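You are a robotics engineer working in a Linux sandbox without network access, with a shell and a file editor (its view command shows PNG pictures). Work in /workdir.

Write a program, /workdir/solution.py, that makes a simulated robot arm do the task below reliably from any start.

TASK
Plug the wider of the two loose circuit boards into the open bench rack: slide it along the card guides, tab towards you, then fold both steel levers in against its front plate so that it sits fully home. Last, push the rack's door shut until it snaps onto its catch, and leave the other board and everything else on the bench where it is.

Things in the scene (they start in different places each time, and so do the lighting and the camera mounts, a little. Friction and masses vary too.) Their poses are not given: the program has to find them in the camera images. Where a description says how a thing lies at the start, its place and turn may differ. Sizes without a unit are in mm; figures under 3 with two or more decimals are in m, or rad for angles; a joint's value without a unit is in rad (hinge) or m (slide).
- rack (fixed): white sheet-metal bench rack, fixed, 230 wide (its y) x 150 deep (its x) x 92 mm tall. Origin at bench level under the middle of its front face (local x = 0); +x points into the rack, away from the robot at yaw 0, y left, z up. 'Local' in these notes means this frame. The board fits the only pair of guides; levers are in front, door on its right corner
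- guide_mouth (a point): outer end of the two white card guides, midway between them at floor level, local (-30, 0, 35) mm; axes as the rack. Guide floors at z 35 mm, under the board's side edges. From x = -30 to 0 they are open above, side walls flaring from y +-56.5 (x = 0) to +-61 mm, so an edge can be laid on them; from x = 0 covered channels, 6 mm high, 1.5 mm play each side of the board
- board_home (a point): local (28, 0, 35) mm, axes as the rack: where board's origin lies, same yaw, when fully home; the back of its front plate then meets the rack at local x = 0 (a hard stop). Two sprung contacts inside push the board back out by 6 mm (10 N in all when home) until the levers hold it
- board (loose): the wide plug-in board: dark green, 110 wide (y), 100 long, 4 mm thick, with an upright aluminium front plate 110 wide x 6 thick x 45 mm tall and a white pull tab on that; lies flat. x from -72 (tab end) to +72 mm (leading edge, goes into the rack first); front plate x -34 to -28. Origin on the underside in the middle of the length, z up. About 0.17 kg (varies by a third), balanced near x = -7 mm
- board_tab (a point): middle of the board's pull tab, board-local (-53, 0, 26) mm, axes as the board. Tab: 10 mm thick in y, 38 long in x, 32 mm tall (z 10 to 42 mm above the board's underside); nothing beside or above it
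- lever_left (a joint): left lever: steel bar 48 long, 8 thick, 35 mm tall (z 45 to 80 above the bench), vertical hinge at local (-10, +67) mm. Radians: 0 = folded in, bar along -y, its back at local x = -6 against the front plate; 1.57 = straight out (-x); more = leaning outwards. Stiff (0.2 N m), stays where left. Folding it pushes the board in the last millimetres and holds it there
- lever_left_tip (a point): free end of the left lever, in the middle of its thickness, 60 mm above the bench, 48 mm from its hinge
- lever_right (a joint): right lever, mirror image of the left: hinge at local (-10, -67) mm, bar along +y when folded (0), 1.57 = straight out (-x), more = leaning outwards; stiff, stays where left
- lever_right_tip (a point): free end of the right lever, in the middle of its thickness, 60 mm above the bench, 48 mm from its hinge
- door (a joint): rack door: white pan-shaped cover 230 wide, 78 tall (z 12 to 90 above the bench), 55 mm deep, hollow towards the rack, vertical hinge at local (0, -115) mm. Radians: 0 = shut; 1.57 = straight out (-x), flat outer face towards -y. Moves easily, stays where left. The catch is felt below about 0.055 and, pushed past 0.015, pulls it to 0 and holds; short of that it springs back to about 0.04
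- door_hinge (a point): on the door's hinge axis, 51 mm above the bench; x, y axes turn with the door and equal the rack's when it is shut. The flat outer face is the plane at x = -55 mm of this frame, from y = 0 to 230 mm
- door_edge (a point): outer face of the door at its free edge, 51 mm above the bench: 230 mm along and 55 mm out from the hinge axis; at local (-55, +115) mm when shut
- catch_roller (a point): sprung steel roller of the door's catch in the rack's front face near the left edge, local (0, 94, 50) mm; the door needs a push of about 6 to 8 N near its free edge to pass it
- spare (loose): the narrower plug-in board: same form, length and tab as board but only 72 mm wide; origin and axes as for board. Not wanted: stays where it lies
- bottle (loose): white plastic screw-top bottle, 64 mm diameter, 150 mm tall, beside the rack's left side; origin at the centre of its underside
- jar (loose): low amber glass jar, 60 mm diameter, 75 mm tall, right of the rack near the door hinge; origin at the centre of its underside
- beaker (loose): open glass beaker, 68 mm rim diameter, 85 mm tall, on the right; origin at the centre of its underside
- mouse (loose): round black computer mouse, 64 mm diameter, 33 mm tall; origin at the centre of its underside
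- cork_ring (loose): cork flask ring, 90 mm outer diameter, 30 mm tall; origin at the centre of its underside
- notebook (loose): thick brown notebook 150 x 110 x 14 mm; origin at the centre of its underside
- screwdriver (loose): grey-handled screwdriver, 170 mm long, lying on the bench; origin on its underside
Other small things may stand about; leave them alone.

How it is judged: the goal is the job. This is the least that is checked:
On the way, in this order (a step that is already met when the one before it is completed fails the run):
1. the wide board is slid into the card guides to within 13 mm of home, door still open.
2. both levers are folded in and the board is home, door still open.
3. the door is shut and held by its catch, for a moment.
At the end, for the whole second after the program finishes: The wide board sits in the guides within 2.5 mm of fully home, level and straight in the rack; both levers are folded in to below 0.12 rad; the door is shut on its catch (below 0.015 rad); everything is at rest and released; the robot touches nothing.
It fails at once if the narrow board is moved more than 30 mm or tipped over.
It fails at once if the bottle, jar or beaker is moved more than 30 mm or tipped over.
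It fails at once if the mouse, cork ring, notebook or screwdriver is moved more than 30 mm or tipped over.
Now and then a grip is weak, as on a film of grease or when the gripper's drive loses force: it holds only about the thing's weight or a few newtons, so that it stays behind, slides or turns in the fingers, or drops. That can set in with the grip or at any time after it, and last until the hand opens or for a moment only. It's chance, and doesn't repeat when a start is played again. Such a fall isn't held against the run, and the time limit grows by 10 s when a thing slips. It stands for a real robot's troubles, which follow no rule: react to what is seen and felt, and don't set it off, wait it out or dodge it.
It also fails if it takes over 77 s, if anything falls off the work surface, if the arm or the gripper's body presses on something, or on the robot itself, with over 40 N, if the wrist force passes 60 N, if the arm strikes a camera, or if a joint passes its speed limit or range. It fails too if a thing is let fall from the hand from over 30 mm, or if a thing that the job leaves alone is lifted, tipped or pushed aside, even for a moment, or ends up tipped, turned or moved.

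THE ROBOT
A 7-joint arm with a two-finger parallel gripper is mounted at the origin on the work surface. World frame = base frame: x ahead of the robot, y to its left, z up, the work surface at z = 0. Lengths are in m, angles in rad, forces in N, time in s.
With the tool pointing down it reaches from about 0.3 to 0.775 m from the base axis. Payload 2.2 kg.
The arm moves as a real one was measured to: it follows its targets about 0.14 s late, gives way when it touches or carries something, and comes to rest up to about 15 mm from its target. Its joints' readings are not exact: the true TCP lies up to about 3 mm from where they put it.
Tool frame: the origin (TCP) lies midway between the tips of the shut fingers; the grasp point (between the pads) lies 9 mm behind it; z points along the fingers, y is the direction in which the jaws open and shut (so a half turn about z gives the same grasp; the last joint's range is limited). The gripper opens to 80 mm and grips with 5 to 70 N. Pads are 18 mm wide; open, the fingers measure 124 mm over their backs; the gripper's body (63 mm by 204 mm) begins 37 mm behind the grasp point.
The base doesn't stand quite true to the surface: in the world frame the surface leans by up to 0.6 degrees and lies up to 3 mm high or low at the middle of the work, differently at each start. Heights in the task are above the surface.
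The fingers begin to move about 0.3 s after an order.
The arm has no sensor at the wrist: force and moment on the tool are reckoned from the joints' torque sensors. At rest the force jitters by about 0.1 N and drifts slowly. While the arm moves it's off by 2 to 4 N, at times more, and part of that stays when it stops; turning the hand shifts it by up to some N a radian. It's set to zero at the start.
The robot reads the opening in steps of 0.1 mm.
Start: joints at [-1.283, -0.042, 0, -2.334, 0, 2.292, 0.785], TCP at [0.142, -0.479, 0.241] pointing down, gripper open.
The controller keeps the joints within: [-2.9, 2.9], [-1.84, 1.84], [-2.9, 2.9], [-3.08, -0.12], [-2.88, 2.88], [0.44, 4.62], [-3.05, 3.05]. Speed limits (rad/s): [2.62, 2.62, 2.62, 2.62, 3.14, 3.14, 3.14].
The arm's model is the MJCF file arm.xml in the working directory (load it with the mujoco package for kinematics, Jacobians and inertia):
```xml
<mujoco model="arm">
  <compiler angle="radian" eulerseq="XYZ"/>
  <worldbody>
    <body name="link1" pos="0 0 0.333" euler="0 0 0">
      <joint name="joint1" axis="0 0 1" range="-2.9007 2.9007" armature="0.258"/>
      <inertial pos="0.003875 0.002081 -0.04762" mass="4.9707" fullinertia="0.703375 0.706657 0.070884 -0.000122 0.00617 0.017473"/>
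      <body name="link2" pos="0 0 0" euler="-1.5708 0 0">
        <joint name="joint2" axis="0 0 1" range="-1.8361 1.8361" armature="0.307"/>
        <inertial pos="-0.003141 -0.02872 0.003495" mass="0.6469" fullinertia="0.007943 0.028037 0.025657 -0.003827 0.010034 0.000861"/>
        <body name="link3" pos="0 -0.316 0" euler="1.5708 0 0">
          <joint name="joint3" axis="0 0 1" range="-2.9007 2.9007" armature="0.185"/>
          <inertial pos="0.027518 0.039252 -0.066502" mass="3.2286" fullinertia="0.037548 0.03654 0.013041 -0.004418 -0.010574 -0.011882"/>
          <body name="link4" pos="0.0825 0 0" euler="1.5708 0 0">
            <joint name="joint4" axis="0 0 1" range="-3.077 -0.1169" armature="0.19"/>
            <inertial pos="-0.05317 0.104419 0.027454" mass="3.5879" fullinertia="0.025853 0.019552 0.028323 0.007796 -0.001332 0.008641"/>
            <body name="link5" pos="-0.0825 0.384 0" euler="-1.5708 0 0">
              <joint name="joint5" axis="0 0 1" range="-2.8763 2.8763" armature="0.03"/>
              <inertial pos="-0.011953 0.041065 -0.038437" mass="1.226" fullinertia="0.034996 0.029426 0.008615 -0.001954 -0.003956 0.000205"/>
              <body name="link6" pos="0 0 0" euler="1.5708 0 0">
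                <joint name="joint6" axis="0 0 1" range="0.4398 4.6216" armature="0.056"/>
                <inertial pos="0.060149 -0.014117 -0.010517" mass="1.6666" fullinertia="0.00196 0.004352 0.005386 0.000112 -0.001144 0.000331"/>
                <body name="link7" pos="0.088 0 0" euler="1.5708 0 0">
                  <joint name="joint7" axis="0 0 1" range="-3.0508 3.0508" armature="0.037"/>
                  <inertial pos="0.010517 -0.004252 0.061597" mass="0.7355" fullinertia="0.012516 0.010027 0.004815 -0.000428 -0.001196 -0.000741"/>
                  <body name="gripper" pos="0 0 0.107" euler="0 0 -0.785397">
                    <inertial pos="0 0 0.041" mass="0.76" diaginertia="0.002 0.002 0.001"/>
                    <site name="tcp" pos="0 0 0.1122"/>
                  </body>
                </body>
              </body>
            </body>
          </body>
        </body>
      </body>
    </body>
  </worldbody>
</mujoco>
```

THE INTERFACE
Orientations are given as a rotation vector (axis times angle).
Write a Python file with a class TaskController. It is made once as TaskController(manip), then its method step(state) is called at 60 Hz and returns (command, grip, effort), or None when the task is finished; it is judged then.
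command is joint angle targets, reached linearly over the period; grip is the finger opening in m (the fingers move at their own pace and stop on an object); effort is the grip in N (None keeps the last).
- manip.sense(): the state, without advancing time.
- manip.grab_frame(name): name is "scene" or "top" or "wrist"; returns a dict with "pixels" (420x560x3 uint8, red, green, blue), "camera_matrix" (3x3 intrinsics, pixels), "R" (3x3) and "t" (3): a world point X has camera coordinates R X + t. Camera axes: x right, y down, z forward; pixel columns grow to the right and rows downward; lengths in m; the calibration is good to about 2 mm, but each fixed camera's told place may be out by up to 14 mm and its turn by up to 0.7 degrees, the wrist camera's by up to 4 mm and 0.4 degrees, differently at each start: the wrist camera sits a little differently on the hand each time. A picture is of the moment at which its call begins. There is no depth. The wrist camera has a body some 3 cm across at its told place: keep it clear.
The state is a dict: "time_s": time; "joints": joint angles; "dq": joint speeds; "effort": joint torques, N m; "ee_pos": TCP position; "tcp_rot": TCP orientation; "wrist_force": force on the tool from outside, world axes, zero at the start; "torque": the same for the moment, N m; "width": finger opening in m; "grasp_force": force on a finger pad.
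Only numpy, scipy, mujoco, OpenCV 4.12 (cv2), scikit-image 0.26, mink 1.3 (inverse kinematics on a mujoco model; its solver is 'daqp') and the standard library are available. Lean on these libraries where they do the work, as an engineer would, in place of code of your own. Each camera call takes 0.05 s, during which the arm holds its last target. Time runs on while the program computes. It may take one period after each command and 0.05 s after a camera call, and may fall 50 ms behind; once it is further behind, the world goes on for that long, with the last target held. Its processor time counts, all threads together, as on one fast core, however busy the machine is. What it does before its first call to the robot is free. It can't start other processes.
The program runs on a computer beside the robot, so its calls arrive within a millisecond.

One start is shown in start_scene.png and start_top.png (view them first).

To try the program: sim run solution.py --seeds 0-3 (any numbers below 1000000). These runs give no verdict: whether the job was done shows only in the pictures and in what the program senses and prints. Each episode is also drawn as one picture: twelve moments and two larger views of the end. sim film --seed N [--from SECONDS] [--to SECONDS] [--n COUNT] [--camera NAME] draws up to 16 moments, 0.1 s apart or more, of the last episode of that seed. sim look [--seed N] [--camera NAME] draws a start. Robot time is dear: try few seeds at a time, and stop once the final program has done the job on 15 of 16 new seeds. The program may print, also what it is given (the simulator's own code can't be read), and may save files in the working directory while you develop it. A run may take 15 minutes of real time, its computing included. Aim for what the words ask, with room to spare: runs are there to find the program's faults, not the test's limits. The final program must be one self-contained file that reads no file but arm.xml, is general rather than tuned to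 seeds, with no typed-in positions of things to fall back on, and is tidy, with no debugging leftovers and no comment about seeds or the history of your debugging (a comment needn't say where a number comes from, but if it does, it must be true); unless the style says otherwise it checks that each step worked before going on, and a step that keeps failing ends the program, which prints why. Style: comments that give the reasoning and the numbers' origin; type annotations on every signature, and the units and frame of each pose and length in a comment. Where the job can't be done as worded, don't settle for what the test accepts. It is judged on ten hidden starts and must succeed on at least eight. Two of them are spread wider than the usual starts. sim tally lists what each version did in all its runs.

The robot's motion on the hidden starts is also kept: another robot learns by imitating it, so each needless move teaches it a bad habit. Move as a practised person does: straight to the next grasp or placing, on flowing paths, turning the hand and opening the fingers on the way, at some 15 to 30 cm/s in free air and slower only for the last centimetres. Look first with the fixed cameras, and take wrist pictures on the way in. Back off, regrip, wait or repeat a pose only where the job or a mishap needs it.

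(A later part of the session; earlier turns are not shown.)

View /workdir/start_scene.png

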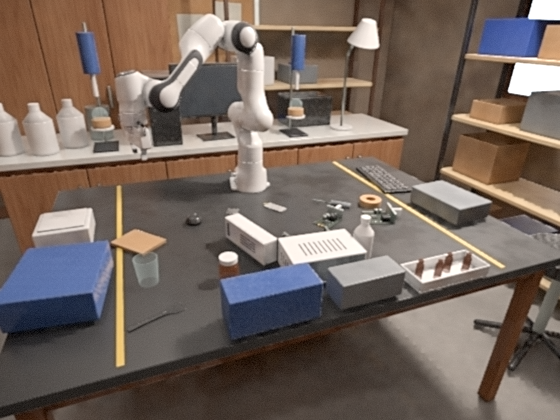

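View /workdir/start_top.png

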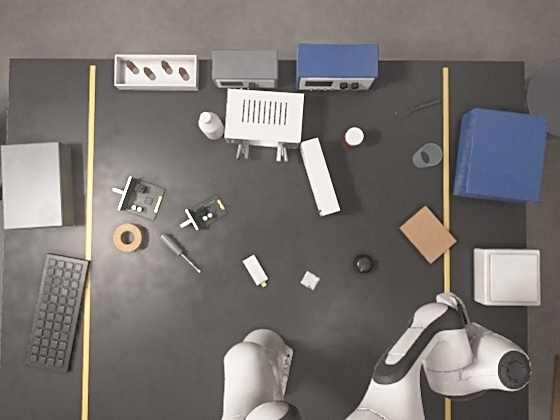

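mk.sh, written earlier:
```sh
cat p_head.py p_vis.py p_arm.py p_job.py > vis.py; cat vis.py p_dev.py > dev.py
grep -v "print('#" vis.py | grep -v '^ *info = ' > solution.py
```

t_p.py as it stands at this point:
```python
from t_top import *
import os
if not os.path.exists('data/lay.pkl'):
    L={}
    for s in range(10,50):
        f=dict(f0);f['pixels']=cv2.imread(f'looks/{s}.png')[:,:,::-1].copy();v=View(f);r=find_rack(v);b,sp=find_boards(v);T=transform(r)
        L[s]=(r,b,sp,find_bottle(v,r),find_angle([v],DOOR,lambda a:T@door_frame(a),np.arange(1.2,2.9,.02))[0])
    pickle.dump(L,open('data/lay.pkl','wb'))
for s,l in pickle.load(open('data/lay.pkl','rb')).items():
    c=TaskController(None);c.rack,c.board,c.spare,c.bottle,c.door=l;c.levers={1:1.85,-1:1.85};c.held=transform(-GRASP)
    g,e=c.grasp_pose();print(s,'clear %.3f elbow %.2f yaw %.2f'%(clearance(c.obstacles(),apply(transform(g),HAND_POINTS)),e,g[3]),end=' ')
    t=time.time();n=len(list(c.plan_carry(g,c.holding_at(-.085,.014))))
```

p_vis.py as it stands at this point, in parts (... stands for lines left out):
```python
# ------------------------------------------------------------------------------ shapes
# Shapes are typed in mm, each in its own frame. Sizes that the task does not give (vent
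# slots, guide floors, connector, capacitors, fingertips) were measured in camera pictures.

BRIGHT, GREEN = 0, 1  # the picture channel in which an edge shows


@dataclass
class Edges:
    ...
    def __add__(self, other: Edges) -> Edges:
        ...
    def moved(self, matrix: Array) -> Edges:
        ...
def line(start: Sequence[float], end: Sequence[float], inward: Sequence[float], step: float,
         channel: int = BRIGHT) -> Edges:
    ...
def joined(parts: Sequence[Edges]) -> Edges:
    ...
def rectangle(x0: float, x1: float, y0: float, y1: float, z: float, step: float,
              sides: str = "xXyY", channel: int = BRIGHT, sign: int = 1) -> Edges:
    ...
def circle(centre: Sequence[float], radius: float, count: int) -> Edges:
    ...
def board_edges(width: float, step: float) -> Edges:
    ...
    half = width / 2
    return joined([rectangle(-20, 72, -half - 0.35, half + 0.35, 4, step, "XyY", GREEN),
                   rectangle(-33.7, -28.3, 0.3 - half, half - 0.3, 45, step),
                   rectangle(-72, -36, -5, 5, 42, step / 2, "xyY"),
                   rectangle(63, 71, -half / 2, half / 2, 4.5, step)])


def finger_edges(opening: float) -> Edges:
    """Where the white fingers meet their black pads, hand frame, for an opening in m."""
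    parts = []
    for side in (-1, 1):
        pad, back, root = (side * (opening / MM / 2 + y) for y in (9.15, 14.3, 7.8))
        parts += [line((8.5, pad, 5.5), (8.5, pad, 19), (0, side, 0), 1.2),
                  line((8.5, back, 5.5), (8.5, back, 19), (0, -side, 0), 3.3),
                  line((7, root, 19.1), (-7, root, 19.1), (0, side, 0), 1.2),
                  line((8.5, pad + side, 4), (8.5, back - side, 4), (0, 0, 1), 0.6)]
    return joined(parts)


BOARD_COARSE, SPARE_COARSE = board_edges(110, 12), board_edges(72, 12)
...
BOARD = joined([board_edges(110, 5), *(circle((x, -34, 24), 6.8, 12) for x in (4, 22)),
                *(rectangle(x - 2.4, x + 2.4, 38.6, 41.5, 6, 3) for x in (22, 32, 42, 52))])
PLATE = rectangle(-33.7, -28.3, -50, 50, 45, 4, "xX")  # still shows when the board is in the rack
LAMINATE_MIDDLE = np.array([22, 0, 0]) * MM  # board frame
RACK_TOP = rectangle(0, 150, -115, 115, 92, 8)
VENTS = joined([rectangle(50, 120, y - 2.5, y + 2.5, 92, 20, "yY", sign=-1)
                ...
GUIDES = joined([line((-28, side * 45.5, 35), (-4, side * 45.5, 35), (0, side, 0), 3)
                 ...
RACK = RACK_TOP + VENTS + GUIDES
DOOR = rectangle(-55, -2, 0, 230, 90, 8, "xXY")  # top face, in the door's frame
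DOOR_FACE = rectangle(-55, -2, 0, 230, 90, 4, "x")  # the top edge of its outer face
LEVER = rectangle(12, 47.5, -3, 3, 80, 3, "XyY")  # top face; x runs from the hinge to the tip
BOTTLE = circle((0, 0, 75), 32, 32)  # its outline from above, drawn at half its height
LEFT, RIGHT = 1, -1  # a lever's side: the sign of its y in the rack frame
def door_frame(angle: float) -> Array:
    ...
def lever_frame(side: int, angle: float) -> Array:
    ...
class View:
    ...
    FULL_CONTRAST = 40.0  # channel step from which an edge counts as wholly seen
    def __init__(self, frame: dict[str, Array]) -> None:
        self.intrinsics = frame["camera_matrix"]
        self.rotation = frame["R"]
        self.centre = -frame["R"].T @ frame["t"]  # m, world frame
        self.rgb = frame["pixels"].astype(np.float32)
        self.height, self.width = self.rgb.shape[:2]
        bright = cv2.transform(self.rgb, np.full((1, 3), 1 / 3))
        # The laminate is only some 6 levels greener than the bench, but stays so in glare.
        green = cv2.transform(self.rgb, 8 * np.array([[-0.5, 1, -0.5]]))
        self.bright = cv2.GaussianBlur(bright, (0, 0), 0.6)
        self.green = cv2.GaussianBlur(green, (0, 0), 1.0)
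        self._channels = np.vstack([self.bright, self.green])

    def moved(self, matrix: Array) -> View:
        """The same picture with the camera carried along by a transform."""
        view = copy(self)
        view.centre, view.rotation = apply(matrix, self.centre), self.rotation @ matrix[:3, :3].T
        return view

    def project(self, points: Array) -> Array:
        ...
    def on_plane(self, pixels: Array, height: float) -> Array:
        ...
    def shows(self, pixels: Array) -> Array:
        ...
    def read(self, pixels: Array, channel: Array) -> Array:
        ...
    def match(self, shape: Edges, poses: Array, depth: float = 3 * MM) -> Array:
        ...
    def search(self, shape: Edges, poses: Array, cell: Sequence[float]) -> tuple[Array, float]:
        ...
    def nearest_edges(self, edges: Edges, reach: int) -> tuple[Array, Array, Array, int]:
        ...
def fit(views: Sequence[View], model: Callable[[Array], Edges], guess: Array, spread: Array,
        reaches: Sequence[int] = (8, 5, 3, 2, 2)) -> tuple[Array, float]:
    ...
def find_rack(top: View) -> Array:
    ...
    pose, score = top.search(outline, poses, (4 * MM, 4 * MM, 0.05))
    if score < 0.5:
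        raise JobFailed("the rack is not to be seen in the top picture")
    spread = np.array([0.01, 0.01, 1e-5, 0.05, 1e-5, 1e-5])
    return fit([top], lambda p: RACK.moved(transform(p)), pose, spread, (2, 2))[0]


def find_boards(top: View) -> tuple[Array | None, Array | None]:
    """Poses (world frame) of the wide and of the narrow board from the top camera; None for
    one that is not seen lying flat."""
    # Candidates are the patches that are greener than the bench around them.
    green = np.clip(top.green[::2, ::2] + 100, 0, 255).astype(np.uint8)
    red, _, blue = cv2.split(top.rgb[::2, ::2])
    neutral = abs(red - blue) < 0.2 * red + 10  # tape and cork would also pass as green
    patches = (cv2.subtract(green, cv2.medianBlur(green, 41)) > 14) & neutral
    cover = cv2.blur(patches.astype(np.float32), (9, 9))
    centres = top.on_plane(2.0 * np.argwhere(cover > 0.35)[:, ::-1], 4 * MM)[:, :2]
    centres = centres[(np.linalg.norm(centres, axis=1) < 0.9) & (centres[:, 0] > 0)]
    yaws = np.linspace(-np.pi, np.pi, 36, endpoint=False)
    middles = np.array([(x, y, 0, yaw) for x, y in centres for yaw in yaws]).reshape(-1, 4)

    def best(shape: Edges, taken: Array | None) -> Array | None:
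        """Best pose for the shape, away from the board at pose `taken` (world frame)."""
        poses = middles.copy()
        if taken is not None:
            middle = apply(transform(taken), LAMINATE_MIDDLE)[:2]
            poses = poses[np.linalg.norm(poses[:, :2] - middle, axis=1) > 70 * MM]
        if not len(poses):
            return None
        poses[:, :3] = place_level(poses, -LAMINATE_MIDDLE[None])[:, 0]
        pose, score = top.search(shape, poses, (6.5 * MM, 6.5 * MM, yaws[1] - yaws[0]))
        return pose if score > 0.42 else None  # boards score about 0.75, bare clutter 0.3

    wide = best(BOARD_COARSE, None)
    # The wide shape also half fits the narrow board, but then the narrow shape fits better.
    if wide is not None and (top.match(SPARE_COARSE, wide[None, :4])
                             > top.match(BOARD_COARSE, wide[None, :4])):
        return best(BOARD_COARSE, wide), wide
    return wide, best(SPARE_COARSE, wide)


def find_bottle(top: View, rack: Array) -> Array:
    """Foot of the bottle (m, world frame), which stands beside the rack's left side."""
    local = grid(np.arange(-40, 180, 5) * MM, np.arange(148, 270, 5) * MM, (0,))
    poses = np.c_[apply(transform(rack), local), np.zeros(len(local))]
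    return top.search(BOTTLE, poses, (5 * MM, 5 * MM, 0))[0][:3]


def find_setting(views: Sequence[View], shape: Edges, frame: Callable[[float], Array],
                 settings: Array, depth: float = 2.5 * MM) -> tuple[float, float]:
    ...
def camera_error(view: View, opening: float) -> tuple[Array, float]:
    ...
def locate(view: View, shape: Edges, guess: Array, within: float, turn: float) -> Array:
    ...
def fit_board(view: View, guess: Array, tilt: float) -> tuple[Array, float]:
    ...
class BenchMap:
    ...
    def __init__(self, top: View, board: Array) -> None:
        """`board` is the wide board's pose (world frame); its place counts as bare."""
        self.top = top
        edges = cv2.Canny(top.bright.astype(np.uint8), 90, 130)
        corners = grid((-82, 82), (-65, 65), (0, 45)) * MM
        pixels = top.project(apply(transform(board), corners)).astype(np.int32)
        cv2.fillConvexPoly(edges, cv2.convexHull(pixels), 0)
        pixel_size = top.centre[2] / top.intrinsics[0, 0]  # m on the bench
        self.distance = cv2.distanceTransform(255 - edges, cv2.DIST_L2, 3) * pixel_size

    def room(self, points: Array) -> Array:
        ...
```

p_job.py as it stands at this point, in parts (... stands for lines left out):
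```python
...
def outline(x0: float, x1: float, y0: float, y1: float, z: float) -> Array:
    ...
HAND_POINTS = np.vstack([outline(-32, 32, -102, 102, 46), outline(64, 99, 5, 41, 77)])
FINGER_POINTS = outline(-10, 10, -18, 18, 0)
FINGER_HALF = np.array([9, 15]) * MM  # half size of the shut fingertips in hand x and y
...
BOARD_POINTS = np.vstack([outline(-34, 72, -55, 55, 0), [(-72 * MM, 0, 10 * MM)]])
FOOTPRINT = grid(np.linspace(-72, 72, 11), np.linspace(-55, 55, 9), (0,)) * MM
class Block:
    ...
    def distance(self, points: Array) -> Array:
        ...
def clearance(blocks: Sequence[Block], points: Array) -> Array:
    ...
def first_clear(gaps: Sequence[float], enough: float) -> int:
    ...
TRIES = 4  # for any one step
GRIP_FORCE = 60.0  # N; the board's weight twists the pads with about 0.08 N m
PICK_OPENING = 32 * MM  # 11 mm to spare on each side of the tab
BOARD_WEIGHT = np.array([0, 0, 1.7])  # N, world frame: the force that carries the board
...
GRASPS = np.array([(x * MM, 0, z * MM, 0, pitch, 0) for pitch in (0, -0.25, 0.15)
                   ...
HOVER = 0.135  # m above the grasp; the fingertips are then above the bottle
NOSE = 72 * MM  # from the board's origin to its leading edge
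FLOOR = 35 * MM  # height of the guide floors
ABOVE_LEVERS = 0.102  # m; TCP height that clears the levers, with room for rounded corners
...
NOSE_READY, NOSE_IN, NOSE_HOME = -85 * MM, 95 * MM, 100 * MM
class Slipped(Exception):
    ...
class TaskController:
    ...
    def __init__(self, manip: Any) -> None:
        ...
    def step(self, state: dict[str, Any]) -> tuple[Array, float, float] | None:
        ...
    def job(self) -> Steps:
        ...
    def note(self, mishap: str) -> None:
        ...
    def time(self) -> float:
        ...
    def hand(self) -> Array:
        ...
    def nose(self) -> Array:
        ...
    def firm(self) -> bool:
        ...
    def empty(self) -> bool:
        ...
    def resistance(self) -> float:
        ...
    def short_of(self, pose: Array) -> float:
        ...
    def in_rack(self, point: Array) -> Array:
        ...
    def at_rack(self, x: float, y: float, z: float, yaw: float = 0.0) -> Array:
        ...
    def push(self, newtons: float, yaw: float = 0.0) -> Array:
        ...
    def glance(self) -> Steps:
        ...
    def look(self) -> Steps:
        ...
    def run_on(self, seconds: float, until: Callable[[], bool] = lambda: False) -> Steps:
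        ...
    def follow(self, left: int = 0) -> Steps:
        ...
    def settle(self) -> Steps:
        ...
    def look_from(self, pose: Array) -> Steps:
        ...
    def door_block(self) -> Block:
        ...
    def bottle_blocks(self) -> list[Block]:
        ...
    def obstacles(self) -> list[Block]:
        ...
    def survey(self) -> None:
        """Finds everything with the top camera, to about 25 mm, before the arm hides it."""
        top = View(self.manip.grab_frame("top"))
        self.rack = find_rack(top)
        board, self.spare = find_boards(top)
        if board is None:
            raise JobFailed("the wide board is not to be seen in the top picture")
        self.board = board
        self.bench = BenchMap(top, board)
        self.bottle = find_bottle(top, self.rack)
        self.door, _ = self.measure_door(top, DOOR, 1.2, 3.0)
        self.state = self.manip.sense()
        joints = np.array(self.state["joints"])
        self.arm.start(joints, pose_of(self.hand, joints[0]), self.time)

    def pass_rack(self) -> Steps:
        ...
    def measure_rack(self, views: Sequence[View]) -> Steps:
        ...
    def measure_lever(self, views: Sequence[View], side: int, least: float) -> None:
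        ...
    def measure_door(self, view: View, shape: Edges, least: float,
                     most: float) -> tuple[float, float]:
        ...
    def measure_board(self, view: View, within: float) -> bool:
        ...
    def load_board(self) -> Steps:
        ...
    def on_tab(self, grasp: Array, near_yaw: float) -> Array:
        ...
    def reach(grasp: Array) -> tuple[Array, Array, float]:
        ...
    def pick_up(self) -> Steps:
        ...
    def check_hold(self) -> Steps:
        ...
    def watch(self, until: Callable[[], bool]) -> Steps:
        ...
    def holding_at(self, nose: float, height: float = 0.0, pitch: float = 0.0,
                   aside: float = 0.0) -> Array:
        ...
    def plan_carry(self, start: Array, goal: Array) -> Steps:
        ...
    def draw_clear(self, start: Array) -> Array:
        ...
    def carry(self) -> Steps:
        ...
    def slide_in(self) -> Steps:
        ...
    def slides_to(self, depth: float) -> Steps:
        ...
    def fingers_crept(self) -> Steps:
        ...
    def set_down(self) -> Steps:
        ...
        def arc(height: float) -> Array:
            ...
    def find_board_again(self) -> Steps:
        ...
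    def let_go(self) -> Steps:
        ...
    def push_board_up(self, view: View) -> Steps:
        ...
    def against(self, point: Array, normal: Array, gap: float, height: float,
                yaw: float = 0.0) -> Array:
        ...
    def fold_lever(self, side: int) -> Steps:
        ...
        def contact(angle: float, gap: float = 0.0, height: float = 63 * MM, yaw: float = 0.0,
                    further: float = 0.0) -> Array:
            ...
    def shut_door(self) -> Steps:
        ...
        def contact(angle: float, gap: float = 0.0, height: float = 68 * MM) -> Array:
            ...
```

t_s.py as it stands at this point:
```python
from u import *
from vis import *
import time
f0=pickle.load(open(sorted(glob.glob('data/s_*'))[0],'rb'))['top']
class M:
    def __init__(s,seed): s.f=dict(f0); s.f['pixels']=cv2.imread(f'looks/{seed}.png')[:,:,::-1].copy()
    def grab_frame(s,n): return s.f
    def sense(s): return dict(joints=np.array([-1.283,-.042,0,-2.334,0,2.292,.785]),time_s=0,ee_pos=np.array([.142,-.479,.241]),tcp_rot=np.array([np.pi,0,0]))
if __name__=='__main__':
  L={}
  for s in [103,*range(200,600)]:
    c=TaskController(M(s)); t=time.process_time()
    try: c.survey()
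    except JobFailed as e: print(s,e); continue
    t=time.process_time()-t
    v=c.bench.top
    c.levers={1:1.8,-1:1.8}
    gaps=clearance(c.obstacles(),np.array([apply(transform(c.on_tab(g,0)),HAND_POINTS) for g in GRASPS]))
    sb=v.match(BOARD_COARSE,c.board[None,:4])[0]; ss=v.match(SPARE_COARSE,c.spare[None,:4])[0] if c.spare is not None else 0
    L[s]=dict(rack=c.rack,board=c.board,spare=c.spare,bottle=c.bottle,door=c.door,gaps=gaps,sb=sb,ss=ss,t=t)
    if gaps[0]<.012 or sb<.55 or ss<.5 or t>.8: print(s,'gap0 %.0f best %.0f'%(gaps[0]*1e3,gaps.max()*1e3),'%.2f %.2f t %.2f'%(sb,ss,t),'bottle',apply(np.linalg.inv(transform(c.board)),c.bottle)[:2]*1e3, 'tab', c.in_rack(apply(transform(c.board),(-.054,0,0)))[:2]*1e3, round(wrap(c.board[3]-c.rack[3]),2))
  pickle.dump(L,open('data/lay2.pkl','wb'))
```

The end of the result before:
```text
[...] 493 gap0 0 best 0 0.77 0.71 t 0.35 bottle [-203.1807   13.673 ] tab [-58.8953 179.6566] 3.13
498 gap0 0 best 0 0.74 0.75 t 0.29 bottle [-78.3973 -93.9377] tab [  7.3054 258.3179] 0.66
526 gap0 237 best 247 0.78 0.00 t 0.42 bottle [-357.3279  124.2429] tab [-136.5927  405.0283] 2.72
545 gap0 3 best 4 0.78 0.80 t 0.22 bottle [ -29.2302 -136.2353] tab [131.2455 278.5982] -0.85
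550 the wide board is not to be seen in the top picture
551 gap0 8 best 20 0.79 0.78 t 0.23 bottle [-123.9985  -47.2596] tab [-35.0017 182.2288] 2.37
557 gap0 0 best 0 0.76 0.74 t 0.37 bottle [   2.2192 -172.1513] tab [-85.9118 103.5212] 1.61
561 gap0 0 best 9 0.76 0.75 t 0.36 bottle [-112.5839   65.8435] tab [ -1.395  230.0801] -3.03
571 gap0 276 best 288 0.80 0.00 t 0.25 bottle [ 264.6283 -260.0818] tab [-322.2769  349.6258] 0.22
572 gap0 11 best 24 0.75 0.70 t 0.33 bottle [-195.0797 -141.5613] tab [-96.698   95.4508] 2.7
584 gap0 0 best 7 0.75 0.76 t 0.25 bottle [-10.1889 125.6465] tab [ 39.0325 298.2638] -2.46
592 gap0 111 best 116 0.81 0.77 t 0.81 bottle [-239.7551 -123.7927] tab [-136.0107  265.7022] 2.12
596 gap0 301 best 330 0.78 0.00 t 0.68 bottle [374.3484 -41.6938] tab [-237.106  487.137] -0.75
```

```bash
cd /workdir && cat > t_g.py <<'E'
import sys,cv2,numpy as np
o=[]
for s in sys.argv[1:]:
    im=cv2.imread(f'looks/{s}.png')[70:270,100:380]; im=cv2.resize(im,None,fx=1.4,fy=1.4,interpolation=cv2.INTER_CUBIC); cv2.putText(im,s,(4,16),0,.6,(0,255,255),2); o.append(im)
while len(o)%4:o.append(o[0]*0)
cv2.imwrite('m.png',np.vstack([np.hstack(o[i:i+4]) for i in range(0,len(o),4)]))
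E
python t_g.py 103 230 286 297 426 481 493 498 557 550 339 357 476 526 571 596
```

View /workdir/m.png

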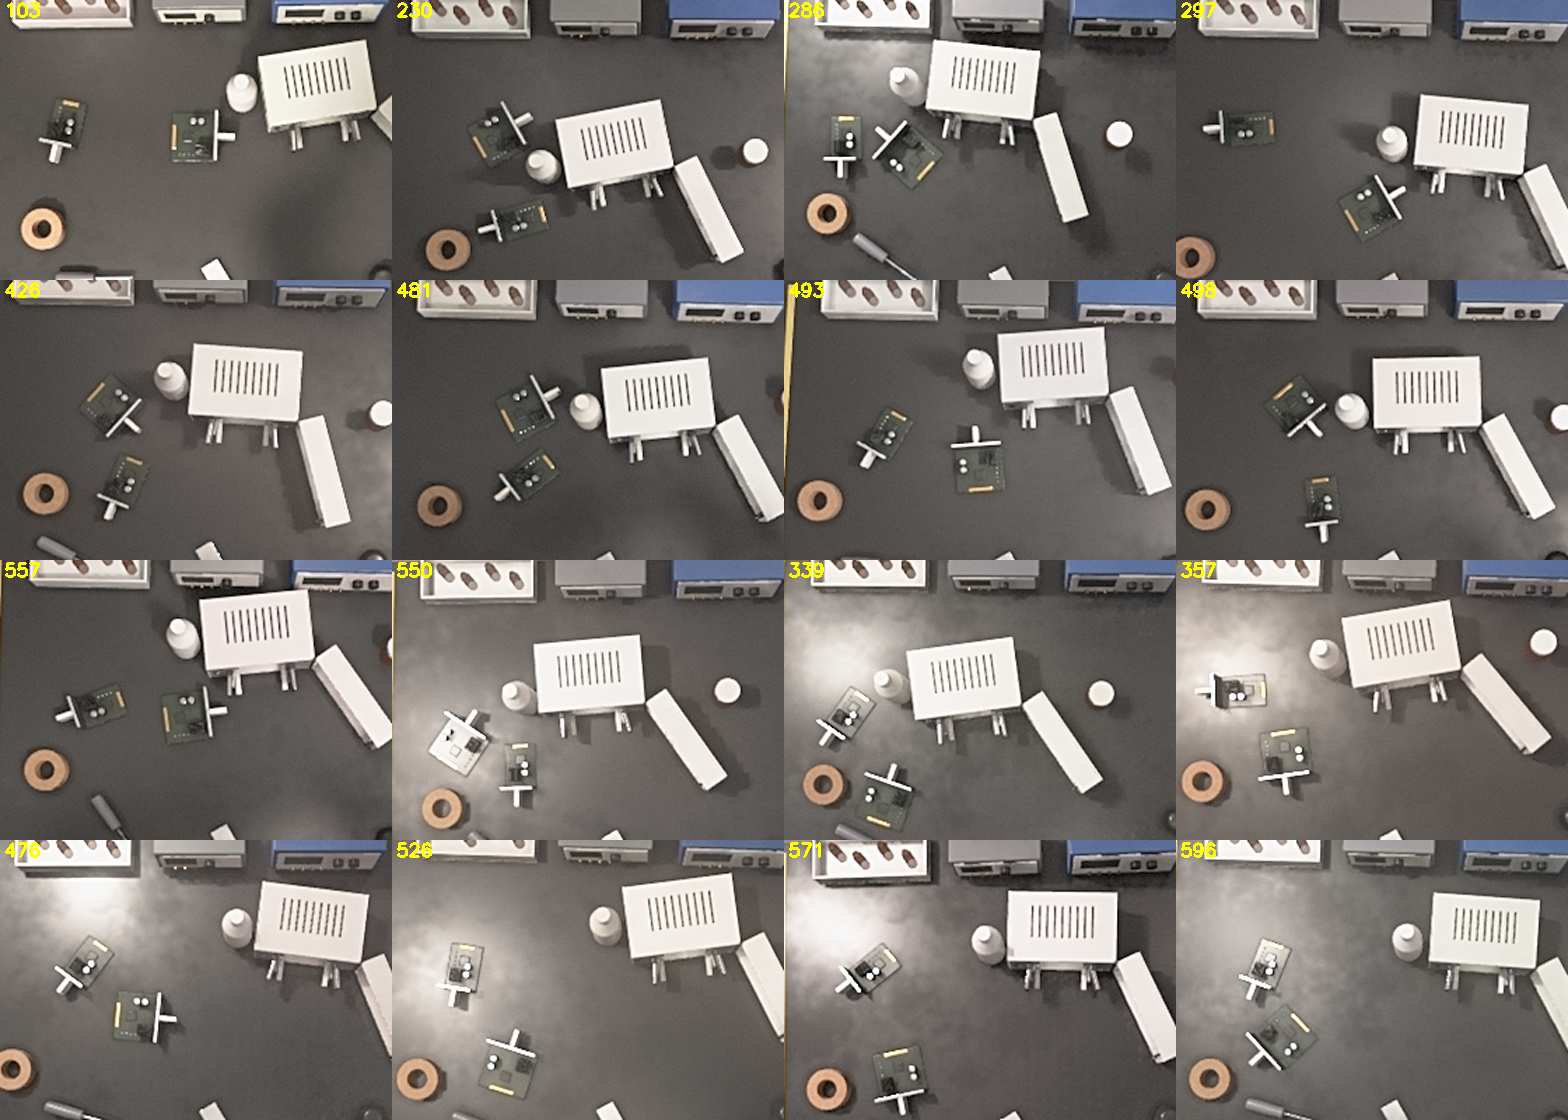

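```bash
cd /workdir && cat > t_h.py <<'E'
from t_s import *
o=[]
for s,(u,v) in {550:(147,200),339:(145,183),357:(147,163),476:(160,160),526:(150,166),571:(162,162),596:(163,162),208:None or (180,150)}.items():
    im=cv2.imread(f'looks/{s}.png')[v-36:v+36,u-36:u+36]; o.append(cv2.resize(im,None,fx=4.5,fy=4.5,interpolation=cv2.INTER_CUBIC))
top=np.vstack([np.hstack(o[:4]),np.hstack(o[4:])])
d=pickle.load(open('data/r_0.600_-0.138.pkl','rb'))
fr=[f for f in d[1] if f['name']=='wrist']
b=np.array([0.4446,0.1035,0.0023,1.6536,0,0]);o=[]
for f in (fr[4],fr[8]):
    st=f['st'];H=np.eye(4);H[:3,:3]=Rotation.from_rotvec(st['tcp_rot']).as_matrix();H[:3,3]=st['ee_pos'];H=H@FLIP
    v=View(f).moved(H@transform(d[2]['shift'])@np.linalg.inv(H)); p,sh=fit_board(v,b,1e-5); v=v.moved(np.linalg.inv(transform(p))); print(sh,v.centre)
    im=cv2.resize(f['pixels'][:,:,::-1],None,fx=1,fy=1).copy(); im=np.clip(im*1.8,0,255).astype(np.uint8)
    o.append(im); pickle.dump(v,open('data/v%d.pkl'%len(o),'wb'))
bot=np.hstack(o); bot=np.pad(bot,((0,0),(0,top.shape[1]-bot.shape[1]),(0,0)))
cv2.imwrite('m.png',np.vstack([bot,top]))
E
python t_h.py
```

View /workdir/m.png

```text
0.9733333333333334 [-0.0794 -0.0642  0.2888]
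0.8373493975903614 [0.0269 0.0264 0.1832]
```

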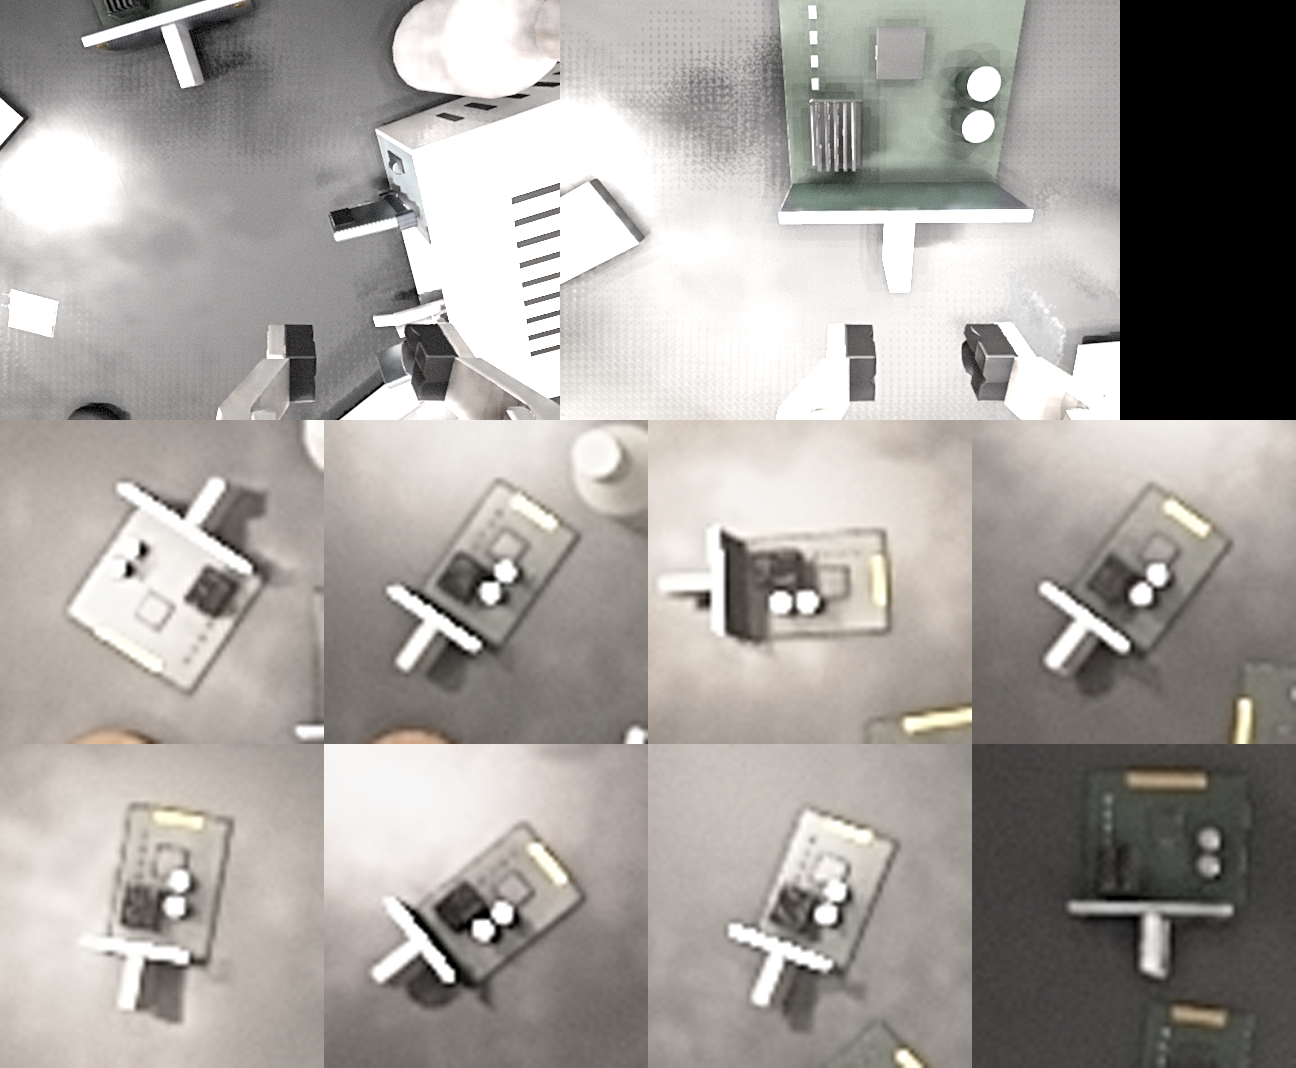

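```bash
cd /workdir && cat > t_i.py <<'E'
from t_s import *
d=pickle.load(open('data/r_0.600_-0.138.pkl','rb'))
fr=[f for f in d[1] if f['name']=='wrist']
b=np.array([0.4446,0.1035,0.0023,1.6536,0,0]);o=[];V=[]
for f in (fr[6],fr[8],fr[10],fr[11]):
    st=f['st'];H=np.eye(4);H[:3,:3]=Rotation.from_rotvec(st['tcp_rot']).as_matrix();H[:3,3]=st['ee_pos'];H=H@FLIP
    v=View(f).moved(H@transform(d[2]['shift'])@np.linalg.inv(H)); p,sh=fit_board(v,b,1e-5); v=v.moved(np.linalg.inv(transform(p))); print(sh,v.centre); V.append(v)
    im=np.clip(cv2.resize(f['pixels'][:,:,::-1],None,fx=1.2,fy=1.2)*1.8,0,255).astype(np.uint8); o.append(im)
c=np.array([[252.,100],[301,171]])
for z,col in ((.018,(0,0,255)),(.024,(0,255,255)),(.030,(255,0,0))):
    P=V[1].on_plane(c,z); print(P*1e3)
    for v,im in zip(V,o):
        q=v.project(np.array([[P[0,0],P[0,1],z],[P[0,0],P[1,1],z],[P[1,0],P[1,1],z],[P[1,0],P[0,1],z]]))
        cv2.polylines(im,[((q+.5)*1.2).astype(np.int32)],True,col,1)
cv2.imwrite('m.png',np.vstack([np.hstack(o[:2]),np.hstack(o[2:])]))
E
python t_i.py
```

View /workdir/m.png

```text
0.9074074074074074 [0.0123 0.0126 0.2561]
0.8373493975903614 [0.0269 0.0264 0.1832]
0.6267605633802817 [0.0297 0.0253 0.1178]
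0.5845070422535211 [0.0298 0.0251 0.118 ]
[[ 15.3741  40.5401  18.    ]
 [-18.0246  17.8899  18.    ]]
[[ 15.7936  40.0252  24.    ]
 [-16.392   18.1977  24.    ]]
[[ 16.2131  39.5104  30.    ]
 [-14.7595  18.5056  30.    ]]
```

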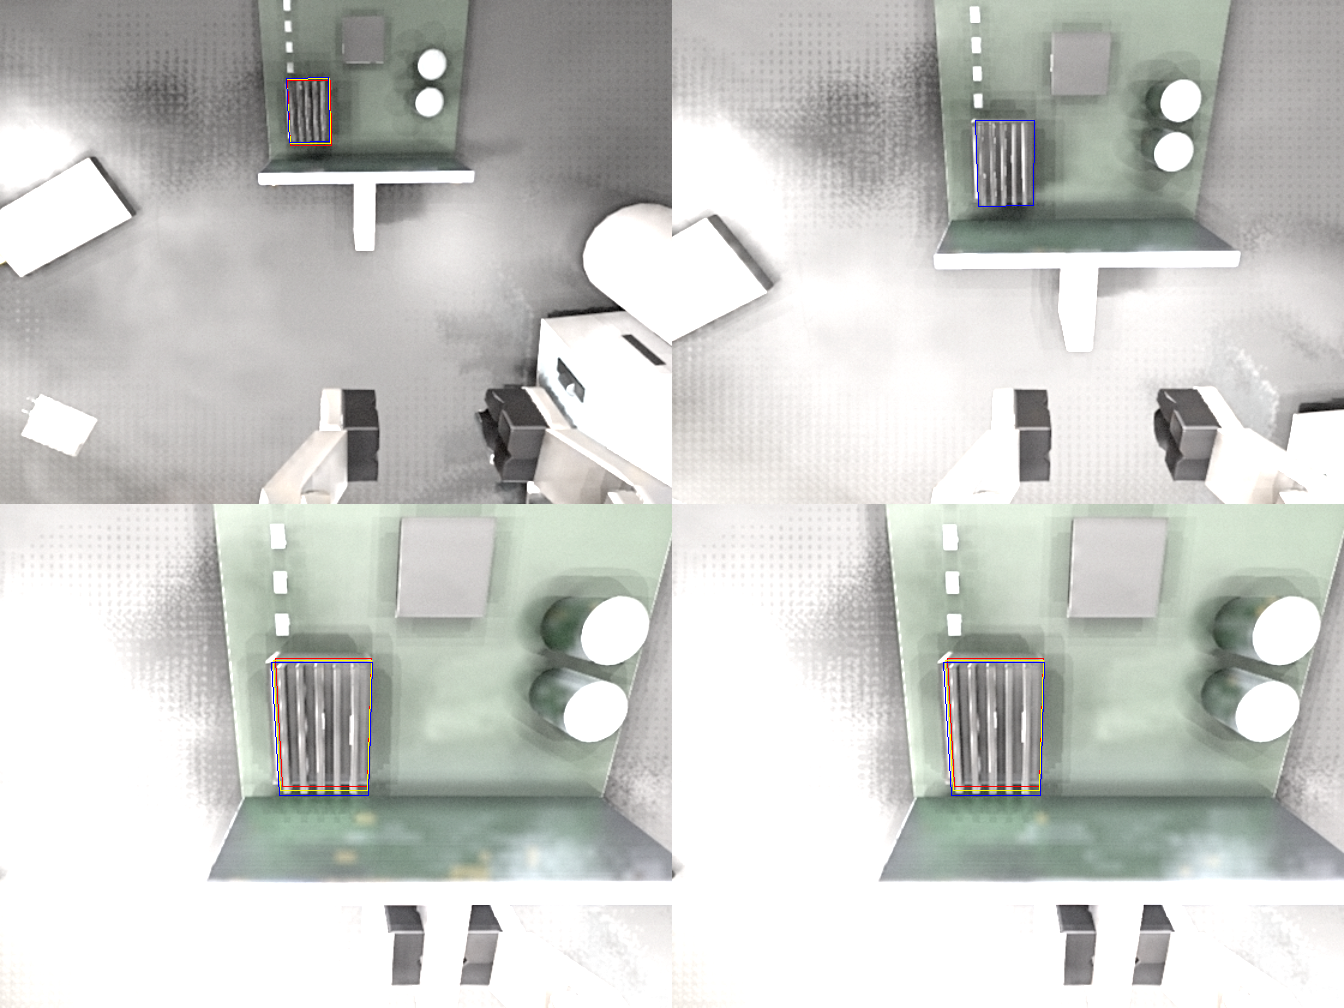

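```bash
cd /workdir && cp p_vis.py o_vis.bak; cp p_job.py o_job.bak; python - <<'E'
s=open('p_vis.py').read()
def rep(a,b):
    global s
    assert s.count(a)==1,a
    s=s.replace(a,b)
rep("""# slots, guide floors, connector, capacitors, fingertips) were measured in camera pictures.""",
"""# slots, guide floors, the boards' parts, fingertips) were measured in camera pictures.""")
rep('''def finger_edges(''','''def glaring_board_edges(width: float) -> Edges:
    """A board of this width (mm) in a lamp's glare, board frame. Its laminate is then as grey
    as the bench, but has a dark rim; the plate, the tab and the dark heat sink still show."""
    half = width / 2
    return joined([rectangle(-20, 69, 3 - half, half - 3, 4, 24, "XyY"),
                   rectangle(-20, 75, -3 - half, half + 3, 4, 24, "XyY", sign=-1),
                   rectangle(-34, -28, -half, half, 45, 12),
                   rectangle(-72, -36, -5, 5, 42, 8, "xyY"),
                   rectangle(-15, 15, half - 37, half - 13, 27, 10, "XyY", sign=-1)])


def finger_edges(''')
a=s.index("def find_boards("); b=s.index("def find_bottle(")
s=s[:a]+'''def match_boards(top: View, pixels: Array, wide: Edges,
                 narrow: Edges) -> tuple[Array | None, Array | None]:
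    """Poses (world frame) of these two board shapes, with the laminate's middle near one of
    the pixels (n, 2) of the top picture; None for one that is not there."""
    centres = top.on_plane(pixels, 4 * MM)[:, :2]
    centres = centres[(np.linalg.norm(centres, axis=1) < 0.9) & (centres[:, 0] > 0)]
    yaws = np.linspace(-np.pi, np.pi, 36, endpoint=False)
    middles = np.array([(x, y, 0, yaw) for x, y in centres for yaw in yaws]).reshape(-1, 4)

    def best(shape: Edges, taken: Array | None) -> Array | None:
        """Best pose for the shape, away from the board at pose `taken` (world frame)."""
        poses = middles.copy()
        if taken is not None:
            middle = apply(transform(taken), LAMINATE_MIDDLE)[:2]
            poses = poses[np.linalg.norm(poses[:, :2] - middle, axis=1) > 70 * MM]
        if not len(poses):
            return None
        poses[:, :3] = place_level(poses, -LAMINATE_MIDDLE[None])[:, 0]
        pose, score = top.search(shape, poses, (6.5 * MM, 6.5 * MM, yaws[1] - yaws[0]))
        print('#score %.2f' % score)
        return pose if score > 0.42 else None  # boards score about 0.75, bare clutter 0.3

    pose = best(wide, None)
    # The wide shape also half fits the narrow board, but then the narrow shape fits better.
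    if pose is not None and top.match(narrow, pose[None, :4]) > top.match(wide, pose[None, :4]):
        return best(wide, pose), pose
    return pose, best(narrow, pose)


def find_boards(top: View) -> tuple[Array | None, Array | None]:
    """Poses (world frame) of the wide and of the narrow board from the top camera; None for
    one that is not seen lying flat."""
    # Candidates are the patches that are greener than the bench around them.
    green = np.clip(top.green[::2, ::2] + 100, 0, 255).astype(np.uint8)
    red, _, blue = cv2.split(top.rgb[::2, ::2])
    neutral = abs(red - blue) < 0.2 * red + 10  # tape and cork would also pass as green
    patches = (cv2.subtract(green, cv2.medianBlur(green, 41)) > 14) & neutral
    pixels = 2.0 * np.argwhere(cv2.blur(patches.astype(np.float32), (9, 9)) > 0.35)[:, ::-1]
    wide, narrow = match_boards(top, pixels, BOARD_COARSE, SPARE_COARSE)
    if wide is not None and narrow is not None:
        return wide, narrow
    # Glare can wash the green out. Then candidates are the light patches full of detail.
    detail = cv2.blur(top.outlines, (19, 19)) > 40
    light = cv2.medianBlur(top.bright.astype(np.uint8), 25) > 90
    pixels = 2.0 * np.argwhere((detail & light)[::2, ::2])[:, ::-1]
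    print('#glare', len(pixels))
    in_glare = match_boards(top, pixels, glaring_board_edges(110), glaring_board_edges(72))
    return in_glare[0] if wide is None else wide, in_glare[1] if narrow is None else narrow


'''+s[b:]
rep('''    def moved(self, matrix: Array) -> View:''','''    @property
    def outlines(self) -> Array:
        """A picture that is 255 on sharp edges and 0 elsewhere."""
        return cv2.Canny(self.bright.astype(np.uint8), 90, 130)

    def moved(self, matrix: Array) -> View:''')
rep("edges = cv2.Canny(top.bright.astype(np.uint8), 90, 130)","edges = top.outlines")
rep("# The laminate is only some 6 levels greener than the bench, but stays so in glare.","# The laminate is only some 6 levels greener than the bench, so this channel is amplified.")
open('p_vis.py','w').write(s)
E
sh mk.sh; cat > t_j.py <<'E'
from t_s import *
o=[]
for s in (550,339,357,476,526,571,596,208):
    m=M(s);v=View(m.f);t=time.process_time();print(s);b,sp=find_boards(v);print(b,sp,time.process_time()-t)
    im=cv2.resize(cv2.imread(f'looks/{s}.png'),None,fx=2,fy=2)
    for p,w,c in ((b,110,(0,0,255)),(sp,72,(255,100,0))):
        if p is not None:
            for q in v.project(board_edges(w,4).moved(transform(p)).points): cv2.circle(im,tuple(int((x+.5)*2) for x in q),1,c,-1)
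    o.append(im[220:520,200:560])
cv2.imwrite('m.png',np.vstack([np.hstack(o[:4]),np.hstack(o[4:])]))
E
python t_j.py | tr '\n' ' ' | sed 's/ \([0-9][0-9][0-9]\) #/\n\1 #/g'
```

View /workdir/m.png

```text
550 #score 0.50 #score 0.28 #glare 2552 #score 0.76 #score 0.60 [0.5202 0.3725 0.     2.5918 0.     0.    ] [0.4393 0.2424 0.     0.0785 0.     0.    ] 0.8400126859999999
339 #score 0.80 #score 0.35 #glare 2218 #score 0.41 #score 0.75 [0.3935 0.2908 0.     2.8187 0.     0.    ] [ 0.5643  0.3965  0.     -0.5672  0.      0.    ] 0.6337292380000001
357 #score 0.77 #score 0.30 #glare 2334 #score 0.41 #score 0.49 [0.468  0.28   0.     0.1745 0.     0.    ] [ 0.7807  0.0445  0.     -2.9409  0.      0.    ] 0.6874150290000003
476 #score 0.79 #score 0.27 #glare 2169 #score 0.43 #score 0.67 [0.528  0.1985 0.     1.501  0.     0.    ] [ 0.6377  0.3493  0.     -0.6021  0.      0.    ] 0.485865424
526 #score 0.78 #score 0.30 #glare 2502 #score 0.44 #score 0.58 [0.424  0.2624 0.     2.8623 0.     0.    ] [ 0.6179  0.3786  0.     -0.1484  0.      0.    ] 0.8452196799999996
571 #score 0.80 #score 0.31 #glare 2369 #score 0.40 #score 0.65 [0.3779 0.2643 0.     0.2182 0.     0.    ] [ 0.6252  0.3483  0.     -0.8727  0.      0.    ] 0.6245445009999999
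596 #score 0.78 #score 0.31 #glare 2154 #score 0.40 #score 0.70 [ 0.4684  0.3004  0.     -0.8029  0.      0.    ] [ 0.6313  0.3355  0.     -0.3491  0.      0.    ] 1.0812660210000002
208 #score 0.54 #score 0.64 [0.7015 0.2627 0.     0.     0.     0.    ] [ 0.5296  0.2419  0.     -0.1047  0.      0.    ] 0.17424572400000038
```

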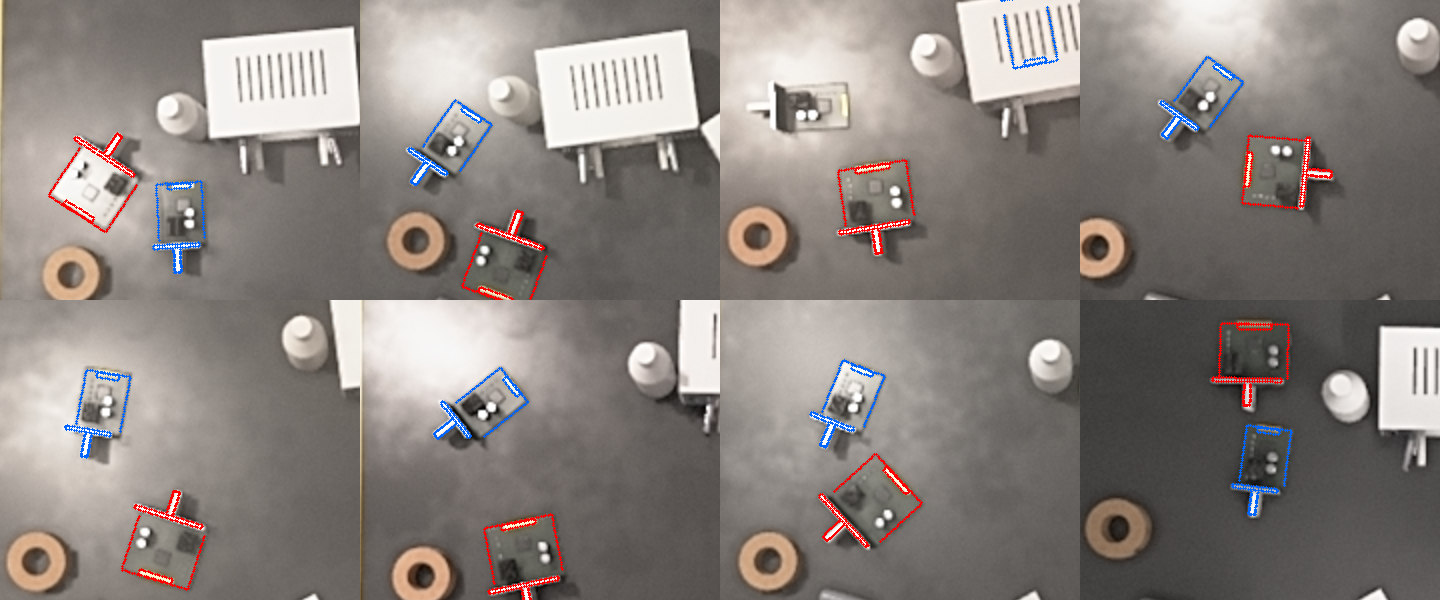

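```bash
cd /workdir && python - <<'E'
s=open('p_vis.py').read()
def rep(a,b):
    global s
    assert s.count(a)==1,a
    s=s.replace(a,b)
rep('''def find_boards(top: View) -> tuple[Array | None, Array | None]:
    """Poses (world frame) of the wide and of the narrow board from the top camera; None for
    one that is not seen lying flat."""
''','''def find_boards(top: View, rack: Array) -> tuple[Array | None, Array | None]:
    """Poses of the wide and of the narrow board from the top camera, given the rack's pose (all
    world frame); None for one that is not seen lying flat."""
    bench = np.ones((top.height, top.width), np.uint8)
    corners = apply(transform(rack), grid((-30, 160), (-125, 125), (0, 92)) * MM)
    cv2.fillConvexPoly(bench, cv2.convexHull(top.project(corners).astype(np.int32)), 0)

    def pixels(mask: Array) -> Array:
        """The pixels (n, 2) of a half-size mask, leaving out the rack."""
        return 2.0 * np.argwhere(mask & bench[::2, ::2])[:, ::-1]

''')
rep('''    pixels = 2.0 * np.argwhere(cv2.blur(patches.astype(np.float32), (9, 9)) > 0.35)[:, ::-1]
    wide, narrow = match_boards(top, pixels, BOARD_COARSE, SPARE_COARSE)
''','''    cover = cv2.blur(patches.astype(np.float32), (9, 9))
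    wide, narrow = match_boards(top, pixels(cover > 0.35), BOARD_COARSE, SPARE_COARSE)
''')
rep('''    pixels = 2.0 * np.argwhere((detail & light)[::2, ::2])[:, ::-1]
    print('#glare', len(pixels))
    in_glare = match_boards(top, pixels, glaring_board_edges(110), glaring_board_edges(72))
''','''    in_glare = match_boards(top, pixels((detail & light)[::2, ::2]), glaring_board_edges(110),
                            glaring_board_edges(72))
''')
open('p_vis.py','w').write(s)
s=open('p_job.py').read()
rep("find_boards(top)","find_boards(top, self.rack)")
open('p_job.py','w').write(s)
E
sh mk.sh; sed -i 's/find_boards(v)/find_boards(v,find_rack(v))/' t_j.py; python t_j.py | tr '\n' ' ' | sed 's/ \([0-9][0-9][0-9]\) #/\n\1 #/g'
cat > t_k.py <<'E'
from t_s import *
L=pickle.load(open('data/lay2.pkl','rb'))
def fine(x0,x1,y0,y1,z): return np.vstack([grid((x0,x1),(y0,y1),(z,))*MM,rectangle(x0,x1,y0,y1,z,5).points])
HF=np.vstack([fine(-32,32,-102,102,46),fine(32,99,5,41,77)])
PL=np.array([(-.031,y*MM,.033,a,0,0) for y,a in ((26,-1),(-26,1),(44,-1),(-44,1),(26,1),(-26,-1),(44,1),(-44,-1))])*(1,1,1,np.pi/2,1,1)
for s,l in L.items():
    c=TaskController(None);c.rack,c.board,c.spare,c.bottle,c.door=[l[k] for k in 'rack board spare bottle door'.split()];c.levers={1:1.8,-1:1.8}
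    g=lambda G:clearance(c.obstacles(),np.array([apply(transform(c.on_tab(x,0)),HF) for x in G]))*1e3
    t=g(GRASPS)
    if t[0]<9: print(s,'%.0f up %.0f any %.0f'%(t[0],t[:6].max(),t.max()),'plate',g(PL).round(0))
E
python t_k.py
```

```text
550 #score 0.50 #score 0.28 #score 0.76 #score 0.60 [0.5202 0.3725 0.     2.5918 0.     0.    ] [0.4393 0.2424 0.     0.0785 0.     0.    ] 0.90908959
339 #score 0.80 #score 0.35 #score 0.41 #score 0.75 [0.3935 0.2908 0.     2.8187 0.     0.    ] [ 0.5643  0.3965  0.     -0.5672  0.      0.    ] 0.6412628649999998
357 #score 0.77 #score 0.30 #score 0.42 #score 0.50 [0.468  0.28   0.     0.1745 0.     0.    ] [ 0.6305  0.4101  0.     -1.4923  0.      0.    ] 0.6270060320000002
476 #score 0.79 #score 0.27 #score 0.36 #score 0.67 [0.528  0.1985 0.     1.501  0.     0.    ] [ 0.6377  0.3493  0.     -0.6021  0.      0.    ] 0.46352109699999966
526 #score 0.78 #score 0.30 #score 0.33 #score 0.58 [0.424  0.2624 0.     2.8623 0.     0.    ] [ 0.6179  0.3786  0.     -0.1484  0.      0.    ] 0.8482130629999998
571 #score 0.80 #score 0.31 #score 0.34 #score 0.65 [0.3779 0.2643 0.     0.2182 0.     0.    ] [ 0.6252  0.3483  0.     -0.8727  0.      0.    ] 0.5681894459999999
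596 #score 0.78 #score 0.31 #score 0.36 #score 0.70 [ 0.4684  0.3004  0.     -0.8029  0.      0.    ] [ 0.6313  0.3355  0.     -0.3491  0.      0.    ] 0.8679329659999997
208 #score 0.54 #score 0.64 [0.7015 0.2627 0.     0.     0.     0.    ] [ 0.5296  0.2419  0.     -0.1047  0.      0.    ] 0.237315712 103 0 up 0 any 0 plate [25.  8. 37.  0. 25.  8. 37.  0.]
204 6 up 9 any 16 plate [ 0. 31.  0. 47.  0. 31.  0. 48.]
229 8 up 13 any 20 plate [50. 41. 50. 23. 50. 20. 50. 18.]
230 0 up 0 any 0 plate [ 0. 16.  0. 34.  0. 48.  0. 66.]
265 0 up 0 any 5 plate [27. 42. 45. 24. 49.  0. 56.  0.]
276 5 up 11 any 19 plate [1. 0. 3. 0. 1. 0. 3. 0.]
286 0 up 0 any 0 plate [22. 14.  4. 31.  0. 34.  0. 34.]
287 1 up 1 any 6 plate [46.  0. 64.  0. 46.  0. 64.  0.]
297 0 up 0 any 0 plate [0. 0. 0. 0. 0. 0. 0. 0.]
322 2 up 2 any 2 plate [51.  1. 63.  0. 53.  1. 71.  0.]
404 3 up 9 any 17 plate [ 0. 12.  0. 17.  0. 12.  0. 30.]
426 0 up 0 any 0 plate [33. 40. 34. 22. 34.  0. 34.  0.]
437 3 up 8 any 19 plate [36. 34. 18. 49.  8. 63.  8. 49.]
439 2 up 2 any 2 plate [46. 31. 28. 49.  0. 79.  0. 68.]
460 2 up 7 any 12 plate [36. 35. 37. 19. 36. 35. 37. 19.]
481 0 up 0 any 0 plate [ 0.  0.  0.  5.  0. 35.  0. 53.]
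493 0 up 0 any 0 plate [ 5. 37.  0. 43.  5. 39.  0. 43.]
498 0 up 0 any 0 plate [24.  4. 33.  0. 36.  4. 34.  0.]
545 2 up 2 any 4 plate [ 31.  37.  49.  21.  89.   0. 107.   0.]
551 6 up 12 any 19 plate [0. 0. 0. 0. 0. 0. 0. 0.]
557 0 up 0 any 0 plate [21.  0. 39.  0. 21.  0. 39.  0.]
561 0 up 1 any 8 plate [ 0.  9.  0. 10.  0. 28.  0. 46.]
584 0 up 0 any 7 plate [36. 27. 18. 43.  0. 62.  0. 65.]
```

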